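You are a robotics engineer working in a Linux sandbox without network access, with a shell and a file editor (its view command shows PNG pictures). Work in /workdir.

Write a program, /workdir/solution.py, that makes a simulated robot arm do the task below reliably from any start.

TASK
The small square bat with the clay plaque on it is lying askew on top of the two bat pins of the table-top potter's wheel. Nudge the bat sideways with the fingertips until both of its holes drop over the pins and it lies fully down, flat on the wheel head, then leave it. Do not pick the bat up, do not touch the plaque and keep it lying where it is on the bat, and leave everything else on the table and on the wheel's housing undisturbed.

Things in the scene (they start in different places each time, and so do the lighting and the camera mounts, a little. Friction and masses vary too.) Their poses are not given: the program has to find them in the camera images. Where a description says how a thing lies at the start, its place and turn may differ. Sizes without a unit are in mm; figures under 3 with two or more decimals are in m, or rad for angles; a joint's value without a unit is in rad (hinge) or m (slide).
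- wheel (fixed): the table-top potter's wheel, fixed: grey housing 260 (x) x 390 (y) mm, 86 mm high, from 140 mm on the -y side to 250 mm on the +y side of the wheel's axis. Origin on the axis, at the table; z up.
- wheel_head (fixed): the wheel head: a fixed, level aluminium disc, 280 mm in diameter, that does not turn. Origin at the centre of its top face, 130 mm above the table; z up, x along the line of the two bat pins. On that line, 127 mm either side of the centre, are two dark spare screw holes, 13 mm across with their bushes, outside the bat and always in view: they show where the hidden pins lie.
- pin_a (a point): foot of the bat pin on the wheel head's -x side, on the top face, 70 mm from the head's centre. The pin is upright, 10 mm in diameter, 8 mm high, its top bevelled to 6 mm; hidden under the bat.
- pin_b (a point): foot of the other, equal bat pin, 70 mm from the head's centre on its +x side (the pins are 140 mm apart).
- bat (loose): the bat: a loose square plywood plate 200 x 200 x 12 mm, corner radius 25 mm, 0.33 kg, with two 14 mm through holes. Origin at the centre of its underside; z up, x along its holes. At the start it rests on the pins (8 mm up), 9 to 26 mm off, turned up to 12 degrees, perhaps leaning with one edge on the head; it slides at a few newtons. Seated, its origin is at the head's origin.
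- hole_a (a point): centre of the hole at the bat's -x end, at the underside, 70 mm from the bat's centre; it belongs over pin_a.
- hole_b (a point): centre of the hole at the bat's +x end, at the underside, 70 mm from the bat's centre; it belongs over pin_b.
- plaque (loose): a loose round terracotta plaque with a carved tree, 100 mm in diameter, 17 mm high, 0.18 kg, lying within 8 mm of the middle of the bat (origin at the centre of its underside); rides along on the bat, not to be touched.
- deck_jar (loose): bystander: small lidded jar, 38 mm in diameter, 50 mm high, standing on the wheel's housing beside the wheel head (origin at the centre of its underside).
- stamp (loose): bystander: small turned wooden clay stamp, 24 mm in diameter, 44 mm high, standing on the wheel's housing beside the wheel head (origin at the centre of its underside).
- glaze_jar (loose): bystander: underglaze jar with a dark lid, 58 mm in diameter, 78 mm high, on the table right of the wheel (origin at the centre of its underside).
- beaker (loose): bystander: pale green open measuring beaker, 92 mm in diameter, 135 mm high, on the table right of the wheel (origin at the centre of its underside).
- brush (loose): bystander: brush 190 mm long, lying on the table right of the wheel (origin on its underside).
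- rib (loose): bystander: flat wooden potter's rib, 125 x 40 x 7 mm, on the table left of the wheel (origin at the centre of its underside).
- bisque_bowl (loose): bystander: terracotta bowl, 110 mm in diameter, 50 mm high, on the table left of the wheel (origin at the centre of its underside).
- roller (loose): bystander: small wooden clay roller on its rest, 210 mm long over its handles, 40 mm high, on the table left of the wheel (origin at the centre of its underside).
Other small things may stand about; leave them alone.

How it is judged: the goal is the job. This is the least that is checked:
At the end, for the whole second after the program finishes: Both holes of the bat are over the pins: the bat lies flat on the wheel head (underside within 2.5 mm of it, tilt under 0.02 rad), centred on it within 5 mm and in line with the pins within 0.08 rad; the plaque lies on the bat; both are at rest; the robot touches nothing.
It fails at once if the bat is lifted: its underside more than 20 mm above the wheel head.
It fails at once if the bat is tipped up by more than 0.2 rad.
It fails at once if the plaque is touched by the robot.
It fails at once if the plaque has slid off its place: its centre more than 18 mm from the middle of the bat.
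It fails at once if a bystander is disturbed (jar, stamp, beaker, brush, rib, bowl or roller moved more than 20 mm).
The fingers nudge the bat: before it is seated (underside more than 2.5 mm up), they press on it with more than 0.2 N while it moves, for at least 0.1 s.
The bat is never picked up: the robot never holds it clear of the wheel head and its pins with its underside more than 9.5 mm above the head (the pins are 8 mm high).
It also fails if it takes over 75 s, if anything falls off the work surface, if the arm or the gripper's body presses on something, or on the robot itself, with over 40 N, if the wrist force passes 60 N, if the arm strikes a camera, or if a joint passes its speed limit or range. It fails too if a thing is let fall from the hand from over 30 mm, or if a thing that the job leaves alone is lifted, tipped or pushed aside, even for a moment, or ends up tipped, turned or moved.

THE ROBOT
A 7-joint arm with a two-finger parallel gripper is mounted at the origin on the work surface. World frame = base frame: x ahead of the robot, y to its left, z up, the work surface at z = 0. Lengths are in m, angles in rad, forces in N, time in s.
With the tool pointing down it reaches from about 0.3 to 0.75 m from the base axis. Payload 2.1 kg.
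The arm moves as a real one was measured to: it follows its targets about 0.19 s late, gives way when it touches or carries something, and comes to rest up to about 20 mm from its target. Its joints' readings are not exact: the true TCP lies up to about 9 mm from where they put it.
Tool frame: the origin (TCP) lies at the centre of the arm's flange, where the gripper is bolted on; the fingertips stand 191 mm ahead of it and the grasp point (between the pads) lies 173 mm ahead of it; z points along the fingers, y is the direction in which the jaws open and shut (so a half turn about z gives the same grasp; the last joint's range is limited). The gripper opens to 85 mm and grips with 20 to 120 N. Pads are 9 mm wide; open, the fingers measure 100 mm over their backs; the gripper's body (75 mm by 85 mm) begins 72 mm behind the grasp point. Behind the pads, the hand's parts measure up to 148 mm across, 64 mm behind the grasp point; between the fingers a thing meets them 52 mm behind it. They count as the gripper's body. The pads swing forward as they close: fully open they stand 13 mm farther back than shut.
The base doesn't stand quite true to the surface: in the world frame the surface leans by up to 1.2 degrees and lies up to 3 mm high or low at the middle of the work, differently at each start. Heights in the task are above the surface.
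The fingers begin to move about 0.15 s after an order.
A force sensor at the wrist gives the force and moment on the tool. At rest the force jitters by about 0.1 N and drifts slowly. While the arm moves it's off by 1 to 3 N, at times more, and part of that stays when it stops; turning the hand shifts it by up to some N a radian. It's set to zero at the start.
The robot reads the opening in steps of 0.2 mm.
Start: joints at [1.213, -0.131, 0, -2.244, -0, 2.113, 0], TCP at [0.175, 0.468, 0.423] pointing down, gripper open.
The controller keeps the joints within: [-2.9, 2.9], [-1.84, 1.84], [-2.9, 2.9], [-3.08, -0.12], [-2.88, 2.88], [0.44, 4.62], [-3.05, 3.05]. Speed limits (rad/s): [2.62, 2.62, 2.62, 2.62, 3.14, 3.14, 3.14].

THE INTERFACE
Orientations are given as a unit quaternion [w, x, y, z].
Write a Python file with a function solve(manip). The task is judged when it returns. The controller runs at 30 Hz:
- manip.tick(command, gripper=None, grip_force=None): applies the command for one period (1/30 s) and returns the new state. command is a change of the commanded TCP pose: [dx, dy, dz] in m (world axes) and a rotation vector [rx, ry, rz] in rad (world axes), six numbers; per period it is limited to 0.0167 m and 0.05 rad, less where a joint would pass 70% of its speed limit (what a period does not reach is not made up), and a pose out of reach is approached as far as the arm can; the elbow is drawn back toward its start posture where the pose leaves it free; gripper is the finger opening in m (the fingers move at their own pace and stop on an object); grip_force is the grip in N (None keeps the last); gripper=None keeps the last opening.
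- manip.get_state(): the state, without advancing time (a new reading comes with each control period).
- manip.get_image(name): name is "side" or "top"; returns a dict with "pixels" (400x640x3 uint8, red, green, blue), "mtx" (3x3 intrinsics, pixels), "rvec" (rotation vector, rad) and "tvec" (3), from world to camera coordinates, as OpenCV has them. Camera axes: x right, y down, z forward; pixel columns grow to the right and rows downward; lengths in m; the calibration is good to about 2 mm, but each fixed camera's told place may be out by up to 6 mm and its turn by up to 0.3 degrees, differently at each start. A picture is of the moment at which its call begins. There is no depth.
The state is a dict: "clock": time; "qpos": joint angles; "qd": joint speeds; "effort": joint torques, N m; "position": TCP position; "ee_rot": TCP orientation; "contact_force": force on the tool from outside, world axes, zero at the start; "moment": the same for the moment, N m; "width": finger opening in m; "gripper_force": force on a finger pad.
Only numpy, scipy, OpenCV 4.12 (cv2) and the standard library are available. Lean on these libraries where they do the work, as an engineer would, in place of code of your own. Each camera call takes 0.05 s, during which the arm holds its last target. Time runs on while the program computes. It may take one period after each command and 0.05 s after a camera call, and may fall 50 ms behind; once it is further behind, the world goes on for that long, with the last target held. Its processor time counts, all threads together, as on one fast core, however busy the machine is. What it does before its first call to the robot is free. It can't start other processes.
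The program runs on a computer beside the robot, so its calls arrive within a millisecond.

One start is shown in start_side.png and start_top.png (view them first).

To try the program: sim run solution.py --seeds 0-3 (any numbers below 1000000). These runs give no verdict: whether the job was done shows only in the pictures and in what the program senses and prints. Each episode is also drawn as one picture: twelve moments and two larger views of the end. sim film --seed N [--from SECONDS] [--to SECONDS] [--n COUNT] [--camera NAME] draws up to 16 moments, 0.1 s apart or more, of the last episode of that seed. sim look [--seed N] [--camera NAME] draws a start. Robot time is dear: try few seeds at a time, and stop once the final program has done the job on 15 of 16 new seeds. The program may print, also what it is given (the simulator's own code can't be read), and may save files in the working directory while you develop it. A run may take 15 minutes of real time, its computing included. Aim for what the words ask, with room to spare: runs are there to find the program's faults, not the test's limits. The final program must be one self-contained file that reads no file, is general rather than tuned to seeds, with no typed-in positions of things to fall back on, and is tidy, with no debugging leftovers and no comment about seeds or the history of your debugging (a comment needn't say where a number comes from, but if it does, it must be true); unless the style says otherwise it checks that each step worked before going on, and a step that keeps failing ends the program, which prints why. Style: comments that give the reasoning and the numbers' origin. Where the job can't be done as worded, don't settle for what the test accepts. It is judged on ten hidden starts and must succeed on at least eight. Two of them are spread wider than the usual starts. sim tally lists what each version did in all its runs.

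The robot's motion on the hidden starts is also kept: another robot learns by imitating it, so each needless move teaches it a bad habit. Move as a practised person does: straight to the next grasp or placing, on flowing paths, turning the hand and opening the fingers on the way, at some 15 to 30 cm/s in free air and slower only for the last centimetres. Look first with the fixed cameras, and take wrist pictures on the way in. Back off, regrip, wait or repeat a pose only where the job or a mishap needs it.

View /workdir/start_side.png

View /workdir/start_top.png

```bash
cd /workdir; ls -la; sim --help; python3 -V; nproc
```

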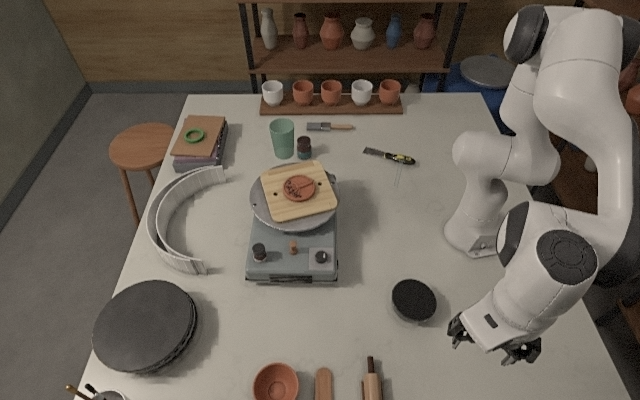

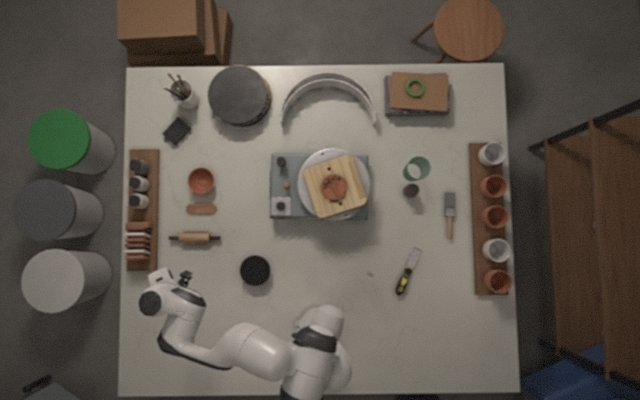

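```text
total 700
drwxr-xr-x  3 agent agent   4096 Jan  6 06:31 .
drwxr-xr-x 23 root  root    4096 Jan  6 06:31 ..
drwxr-xr-x  2 agent agent   4096 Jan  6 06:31 pics
-rw-r--r--  1 agent agent 363310 Jan  1  1970 start_side.png
-rw-r--r--  1 agent agent 336486 Jan  1  1970 start_top.png
usage: sim [-h] {run,look,film,tally} ...

positional arguments:
  {run,look,film,tally}

options:
  -h, --help            show this help message and exit
Python 3.13.15
4
```

```bash
cd /workdir; for c in run look film tally; do sim $c --help; done; ls pics; python3 -c "import scipy,cv2,numpy;print(scipy.__version__,cv2.__version__,numpy.__version__)"; pip list 2>/dev/null
```

```bash
cd /workdir; python3 -c "
import cv2
a=cv2.imread('start_side.png')[140:300,210:380];b=cv2.imread('start_top.png')[125:245,260:390]
a=cv2.resize(a,None,fx=6,fy=6,interpolation=cv2.INTER_CUBIC);b=cv2.resize(b,None,fx=8,fy=8,interpolation=cv2.INTER_CUBIC)
cv2.imwrite('/tmp/z.png',cv2.hconcat([a,b]))"
```

View /tmp/z.png

```text
usage: sim run [-h] [--seeds SEEDS] [--film] program

positional arguments:
  program

options:
  -h, --help     show this help message and exit
  --seeds SEEDS
  --film
usage: sim look [-h] [--seed SEED] [--camera CAMERA]

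options:
  -h, --help       show this help message and exit
  --seed SEED
  --camera CAMERA
usage: sim film [-h] [--seed SEED] [--from START] [--to STOP] [--n N]
                [--camera CAMERA]

options:
  -h, --help       show this help message and exit
  --seed SEED
  --from START
  --to STOP
  --n N
  --camera CAMERA
usage: sim tally [-h] [program]

positional arguments:
  program

options:
  -h, --help  show this help message and exit
1.16.1 4.12.0 2.3.5
```

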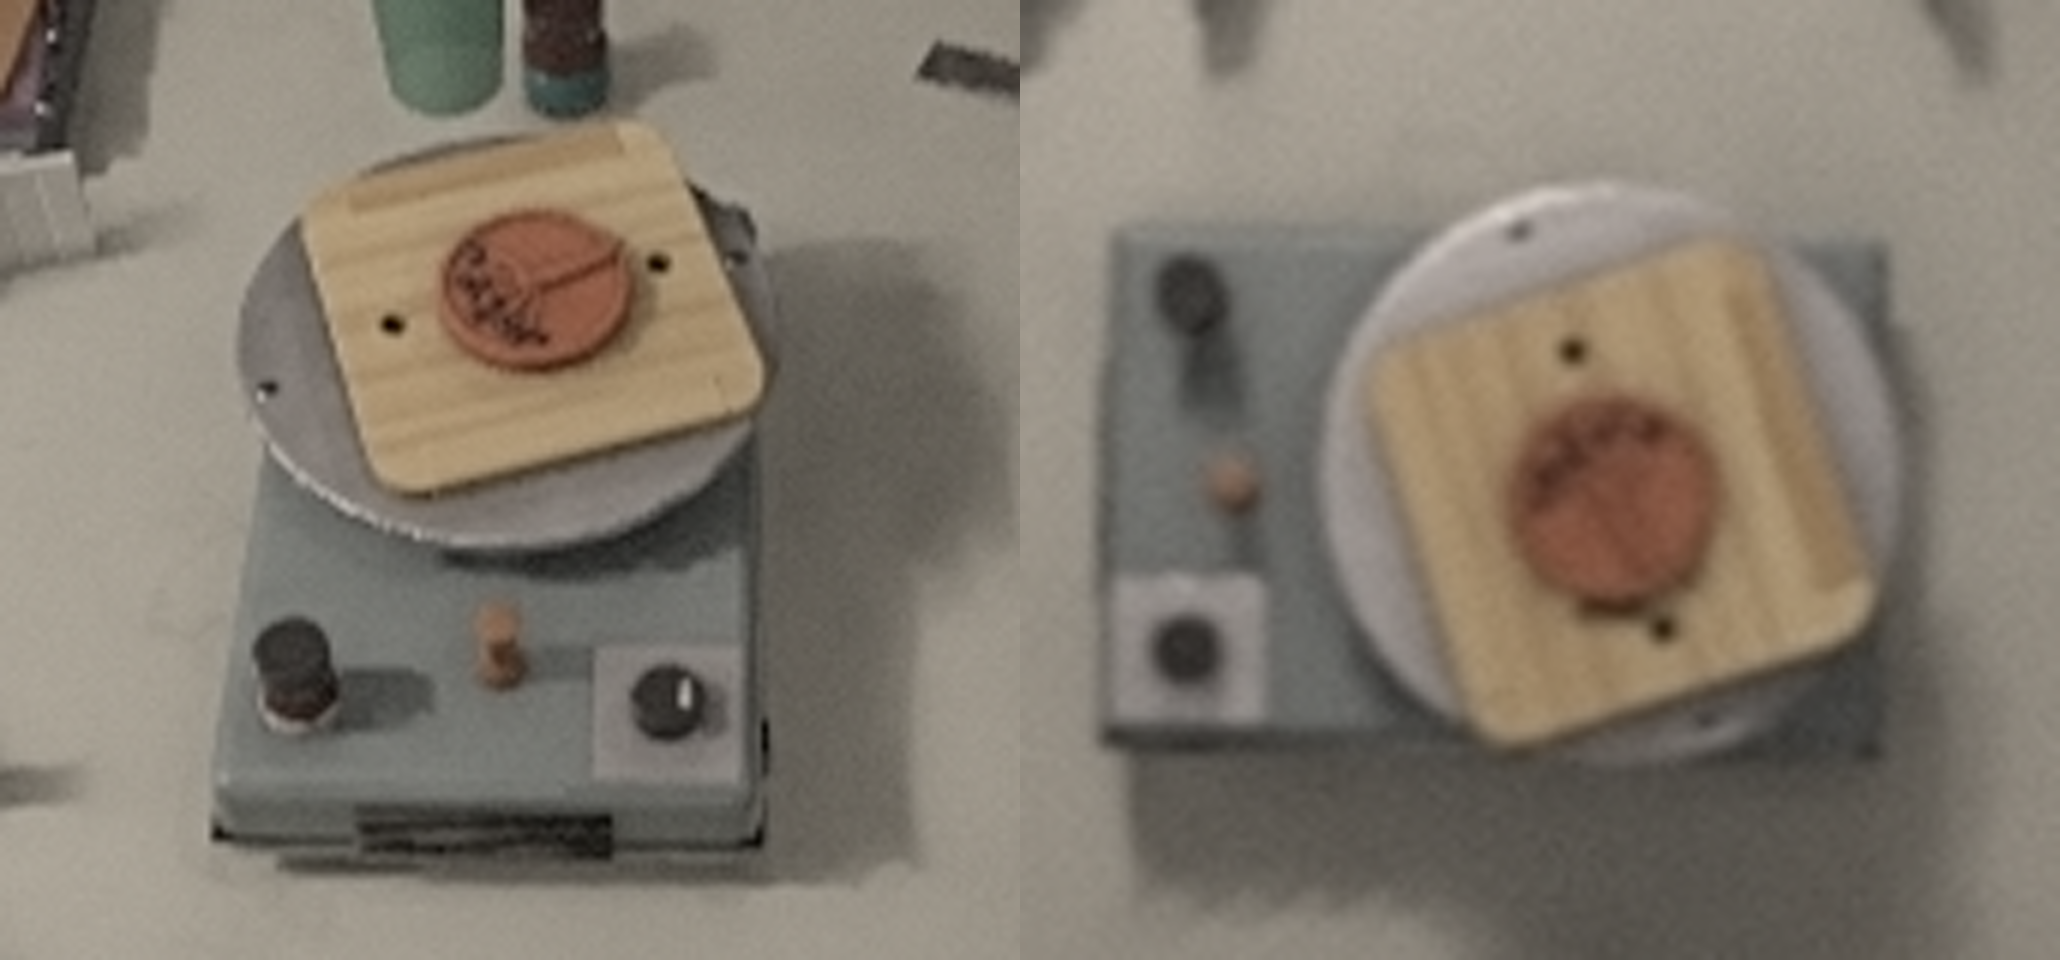

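```bash
mkdir -p /workdir/dev /workdir/data; cd /workdir; cat > dev/cap.py <<'E'
import pickle,hashlib,numpy as np,os,time
def solve(m):
    d={n:[m.get_image(n) for _ in range(2)] for n in("top","side")}
    d['state']=m.get_state()
    k=len([f for f in os.listdir('data') if f.startswith('cap')])
    h=hashlib.md5(np.asarray(d['top'][0]['tvec']).tobytes()).hexdigest()[:6]
    pickle.dump(d,open(f'data/cap_{h}.pkl','wb'))
    print(h,d['state'])
    import cv2
    for n in("top","side"):
        i=d[n][0];R=cv2.Rodrigues(np.asarray(i['rvec'],float))[0]
        print(n,np.round(i['mtx'],1).tolist(),-R.T@np.ravel(i['tvec']),R[2])
E
time sim run dev/cap.py --seeds 0-7; ls data pics
```

```text
seed 0: ran (1.66 s, 0.16 s of it while the program computed)
  peaks (forces smoothed over 0.04 s; joint_speed as a share of its limit): {'wrist_N': 0.04, 'joint_speed': 0.0}
  printed:
    e27010 {'clock': 0.2, 'qpos': array([ 1.21305871e+00, -1.28398126e-01, -4.00719199e-06, -2.24487157e+00,
            3.57772443e-05,  2.11267285e+00,  3.73572472e-05]), 'qd': array([-1.89301017e-04,  7.16254889e-04, -1.10500395e-04,  1.16682297e-03,
            8.41042726e-05,  2.46122346e-04, -2.00096620e-04]), 'effort': array([-1.14028416e-01, -2.71884350e+01, -2.48977153e-01,  2.34200364e+01,
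            6.76568347e-01,  2.48640323e+00, -1.78424201e-02]), 'position': array([0.17507916, 0.46834776, 0.42082704]), 'ee_rot': array([ 0.00107044,  0.82164687,  0.56999369, -0.0015702 ]), 'contact_force': array([-0.19983193, -0.05626143, -0.21957112]), 'moment': array([-0.0036306 ,  0.00091414,  0.00537209]), 'gripper_force': 0.0, 'width': 0.085466}
    top [[449.5, 0.0, 313.0], [0.0, 449.5, 198.5], [0.0, 0.0, 1.0]] [ 0.35859578 -0.03384479  1.84663628] [ 0.07443657  0.00969644 -0.99717861]
    side [[375.3, 0.0, 321.6], [0.0, 375.3, 205.0], [0.0, 0.0, 1.0]] [0.46883757 0.70283826 0.99639122] [ 0.01734331 -0.63046747 -0.7760219 ]
seed 1: ran (1.5 s)
  peaks (forces smoothed over 0.04 s; joint_speed as a share of its limit): {'wrist_N': 0.03, 'joint_speed': 0.0}
  printed:
    3749e4 {'clock': 0.2, 'qpos': array([ 1.21298964e+00, -1.28284861e-01,  1.45422783e-05, -2.24483779e+00,
           -4.08325104e-05,  2.11266356e+00, -8.75202727e-06]), 'qd': array([ 2.35517526e-04, -4.41334321e-04, -2.66308206e-05,  4.49400569e-04,
            1.57195454e-04, -3.33974664e-04,  1.21324389e-04]), 'effort': array([-4.13261541e-01, -2.67356567e+01, -5.84263930e-01,  2.35615596e+01,
            6.77434577e-01,  2.51739359e+00, -1.58112302e-02]), 'position': array([0.17511194, 0.46835357, 0.42078509]), 'ee_rot': array([ 0.00112358,  0.8216368 ,  0.57000806, -0.00158736]), 'contact_force': array([-0.08519058, -0.07007374, -0.11176813]), 'moment': array([-0.00135234, -0.00462082,  0.00848376]), 'gripper_force': 0.0, 'width': 0.085466}
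    top [[449.5, 0.0, 313.0], [0.0, 449.5, 198.5], [0.0, 0.0, 1.0]] [ 3.71366583e-01 -6.68754961e-04  1.86711584e+00] [ 0.06440322  0.00108161 -0.99792337]
    side [[375.3, 0.0, 321.6], [0.0, 375.3, 205.0], [0.0, 0.0, 1.0]] [0.48462215 0.72931094 0.99931762] [ 0.0020204  -0.63545736 -0.77213332]
seed 2: ran (1.5 s)
  peaks (forces smoothed over 0.04 s; joint_speed as a share of its limit): {'wrist_N': 0.04, 'joint_speed': 0.0}
  printed:
    6ef4d0 {'clock': 0.2, 'qpos': array([ 1.21304017e+00, -1.28436396e-01,  3.75985991e-06, -2.24492179e+00,
            2.36599928e-05,  2.11267886e+00,  5.75737293e-06]), 'qd': array([ 6.28634541e-04,  5.82814512e-05, -3.33357795e-04, -1.26451636e-04,
            5.48865153e-04,  1.10188680e-04, -8.41634552e-05]), 'effort': array([-4.48661208e-02, -2.72866458e+01, -1.71663713e-01,  2.33860470e+01,
            6.75719548e-01,  2.47493853e+00, -2.29742945e-02]), 'position': array([0.17507957, 0.46833204, 0.42082367]), 'ee_rot': array([ 0.00107677,  0.82163916,  0.5700048 , -0.00156942]), 'contact_force': array([-0.09249119, -0.11780716, -0.19237224]), 'moment': array([ 0.00087545, -0.00192163,  0.00745698]), 'gripper_force': 0.0, 'width': 0.085466}
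    top [[449.5, 0.0, 313.0], [0.0, 449.5, 198.5], [0.0, 0.0, 1.0]] [ 0.34529663 -0.01171026  1.86951998] [ 0.08300493 -0.00229328 -0.9965465 ]
    side [[375.3, 0.0, 321.6], [0.0, 375.3, 205.0], [0.0, 0.0, 1.0]] [0.46072897 0.71790135 1.03141922] [ 0.03694297 -0.62378475 -0.78072262]
seed 3: ran (1.5 s)
  peaks (forces smoothed over 0.04 s; joint_speed as a share of its limit): {'wrist_N': 0.03, 'joint_speed': 0.0}
  printed:
    71c217 {'clock': 0.2, 'qpos': array([ 1.21302354e+00, -1.28365187e-01, -4.52124228e-05, -2.24491739e+00,
            5.01043636e-06,  2.11265583e+00, -2.23214804e-05]), 'qd': array([ 0.00034534,  0.00030744,  0.00010459, -0.00073857,  0.00048861,
            0.00020076,  0.00046424]), 'effort': array([ 4.35437226e-01, -2.72418655e+01,  3.74776208e-01,  2.33967702e+01,
            6.88768909e-01,  2.46865077e+00, -2.22212878e-02]), 'position': array([0.17511312, 0.46832464, 0.42078807]), 'ee_rot': array([ 0.00110628,  0.82164691,  0.56999347, -0.00160362]), 'contact_force': array([ 0.0302756 , -0.13930916,  0.04762338]), 'moment': array([0.00224388, 0.0098124 , 0.0073197 ]), 'gripper_force': 0.0, 'width': 0.085466}
    top [[449.5, 0.0, 313.0], [0.0, 449.5, 198.5], [0.0, 0.0, 1.0]] [ 0.32779661 -0.01332097  1.86635819] [ 0.07816133  0.0112424  -0.99687733]
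    side [[375.3, 0.0, 321.6], [0.0, 375.3, 205.0], [0.0, 0.0, 1.0]] [0.42844328 0.73205805 0.98753809] [ 0.03787474 -0.65719547 -0.75276797]
seed 4: ran (1.5 s)
  peaks (forces smoothed over 0.04 s; joint_speed as a share of its limit): {'wrist_N': 0.03, 'joint_speed': 0.0}
  printed:
    02c06f {'clock': 0.2, 'qpos': array([ 1.21298836e+00, -1.28351835e-01,  1.40000375e-05, -2.24486381e+00,
           -5.84910016e-05,  2.11267438e+00, -2.02521954e-05]), 'qd': array([-0.00029154,  0.00026226, -0.00061467, -0.00056204,  0.00067525,
            0.00070118,  0.00051054]), 'effort': array([-2.70336980e-01, -2.67210208e+01, -4.25125582e-01,  2.35639159e+01,
            6.83723436e-01,  2.51747525e+00, -9.92608115e-03]), 'position': array([0.17510976, 0.46834279, 0.42080759]), 'ee_rot': array([ 0.00111499,  0.82163148,  0.57001581, -0.00156181]), 'contact_force': array([ 0.10013792, -0.01124246, -0.16368747]), 'moment': array([ 0.00417725,  0.00683237, -0.00195791]), 'gripper_force': 0.0, 'width': 0.085466}
    top [[449.5, 0.0, 313.0], [0.0, 449.5, 198.5], [0.0, 0.0, 1.0]] [ 0.36348822 -0.00921758  1.87309038] [ 0.07146002  0.00684761 -0.99741996]
    side [[375.3, 0.0, 321.6], [0.0, 375.3, 205.0], [0.0, 0.0, 1.0]] [0.49563145 0.70465556 1.01510528] [-0.02511454 -0.63041654 -0.77585066]
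seed 5: ran (1.5 s)
  peaks (forces smoothed over 0.04 s; joint_speed as a share of its limit): {'wrist_N': 0.02, 'joint_speed': 0.0}
  printed:
    2b3b75 {'clock': 0.2, 'qpos': array([ 1.21301167e+00, -1.28397721e-01,  5.02228511e-06, -2.24492265e+00,
           -4.45992546e-05,  2.11268962e+00,  1.96225562e-05]), 'qd': array([ 5.70350209e-04, -8.49717368e-05, -7.35710227e-04, -1.00130281e-03,
           -6.14746873e-04, -1.64378585e-04,  3.49590613e-04]), 'effort': array([-1.69596851e-01, -2.73338999e+01, -2.95567071e-01,  2.33756565e+01,
            6.67775132e-01,  2.46773580e+00, -1.88944347e-02]), 'position': array([0.1750968 , 0.46833024, 0.42080488]), 'ee_rot': array([ 0.00110902,  0.82164079,  0.5700024 , -0.00156455]), 'contact_force': array([-0.0402844 , -0.08533518,  0.1442205 ]), 'moment': array([-3.20261010e-03, -2.34769583e-03,  8.50154829e-05]), 'gripper_force': 0.0, 'width': 0.085466}
    top [[449.5, 0.0, 313.0], [0.0, 449.5, 198.5], [0.0, 0.0, 1.0]] [ 0.35108976 -0.02276892  1.85539573] [ 0.07127995  0.0049456  -0.99744409]
    side [[375.3, 0.0, 321.6], [0.0, 375.3, 205.0], [0.0, 0.0, 1.0]] [0.45146535 0.707524   1.01718173] [ 0.02551229 -0.63110297 -0.77527941]
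seed 6: ran (1.5 s)
  peaks (forces smoothed over 0.04 s; joint_speed as a share of its limit): {'wrist_N': 0.03, 'joint_speed': 0.0}
  printed:
    d2bdfd {'clock': 0.2, 'qpos': array([ 1.21298846e+00, -1.28331191e-01, -3.13523151e-05, -2.24481467e+00,
            3.61047388e-06,  2.11271105e+00,  2.54434020e-05]), 'qd': array([-3.52381685e-04,  2.98769964e-04,  6.81477265e-05, -4.37491039e-04,
           -2.12152653e-04, -2.65690306e-04,  2.60305584e-04]), 'effort': array([-3.89361986e-01, -2.68737138e+01, -5.60122192e-01,  2.35194370e+01,
            6.80881718e-01,  2.50708816e+00, -1.98720343e-02]), 'position': array([0.17513465, 0.46835201, 0.42082302]), 'ee_rot': array([ 0.0010722 ,  0.8216665 ,  0.56996544, -0.00155184]), 'contact_force': array([ 0.02583801, -0.083888  , -0.16331192]), 'moment': array([-0.00155583, -0.00016409, -0.00117162]), 'gripper_force': 0.0, 'width': 0.085466}
    top [[449.5, 0.0, 313.0], [0.0, 449.5, 198.5], [0.0, 0.0, 1.0]] [ 0.40408333 -0.02334081  1.86227728] [ 5.03791471e-02  8.65041004e-04 -9.98729790e-01]
    side [[375.3, 0.0, 321.6], [0.0, 375.3, 205.0], [0.0, 0.0, 1.0]] [0.48292763 0.71096267 1.00399988] [-0.00722807 -0.64502175 -0.76413003]
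seed 7: ran (1.5 s)
  peaks (forces smoothed over 0.04 s; joint_speed as a share of its limit): {'wrist_N': 0.03, 'joint_speed': 0.0}
  printed:
    520375 {'clock': 0.2, 'qpos': array([ 1.21298944e+00, -1.28420011e-01, -6.74854101e-05, -2.24490386e+00,
           -5.36697215e-05,  2.11270664e+00, -8.96180691e-06]), 'qd': array([-5.75218949e-04,  8.76241684e-04,  1.99516219e-04, -3.87182059e-05,
            8.16596797e-04, -3.86853015e-04, -1.61009388e-04]), 'effort': array([ 8.25368626e-02, -2.74014887e+01, -2.37388068e-02,  2.33503505e+01,
            6.74353856e-01,  2.45621871e+00, -1.81334798e-02]), 'position': array([0.17514356, 0.46831736, 0.42082613]), 'ee_rot': array([ 0.00109175,  0.82165817,  0.56997743, -0.00154119]), 'contact_force': array([ 0.00071821, -0.21963164,  0.06734118]), 'moment': array([ 4.89232887e-03, -9.54662992e-03, -8.85528091e-05]), 'gripper_force': 0.0, 'width': 0.085466}
    top [[449.5, 0.0, 313.0], [0.0, 449.5, 198.5], [0.0, 0.0, 1.0]] [ 0.31992523 -0.04216803  1.84883209] [ 0.09358635  0.02684104 -0.99524929]
    side [[375.3, 0.0, 321.6], [0.0, 375.3, 205.0], [0.0, 0.0, 1.0]] [0.44057289 0.69318055 1.01875686] [ 0.02709244 -0.60320189 -0.79712827]
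8 run
data:
cap_02c06f.pkl
cap_2b3b75.pkl
cap_3749e4.pkl
cap_520375.pkl
cap_6ef4d0.pkl
cap_71c217.pkl
cap_d2bdfd.pkl
cap_e27010.pkl

pics:

real	0m41.702s
user	0m0.077s
sys	0m0.028s
```

```bash
cd /workdir; i=0; for h in e27010 3749e4 6ef4d0 71c217 02c06f 2b3b75 d2bdfd 520375; do mv data/cap_$h.pkl data/s$i.pkl; i=$((i+1)); done
python3 -c "
import cv2,pickle,numpy as np
rows=[]
for i in range(8):
    d=pickle.load(open(f'data/s{i}.pkl','rb'))
    a=d['side'][0]['pixels'][120:310,190:400,::-1];b=d['top'][0]['pixels'][110:262,240:408,::-1]
    rows.append(cv2.hconcat([cv2.resize(a,(500,452),interpolation=cv2.INTER_CUBIC),cv2.resize(b,(500,452),interpolation=cv2.INTER_CUBIC)]))
    print(np.std(d['top'][0]['pixels'].astype(float)-d['top'][1]['pixels'])/1.414,np.std(d['side'][0]['pixels'].astype(float)-d['side'][1]['pixels'])/1.414)
cv2.imwrite('/tmp/z.png',cv2.vconcat([cv2.hconcat(rows[i:i+2]) for i in range(0,8,2)]))"
```

View /tmp/z.png

```text
2.336738926262951 2.2334665897862207
2.312659042281086 2.2967710908665504
2.3883711087695425 2.2135516222734277
2.4791078081246805 2.3954607019087777
2.246774343883554 2.28614252892586
2.370895649165421 2.2167715330865865
2.271210708249912 2.4009885815462915
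2.27437856492948 2.341573655934179
```

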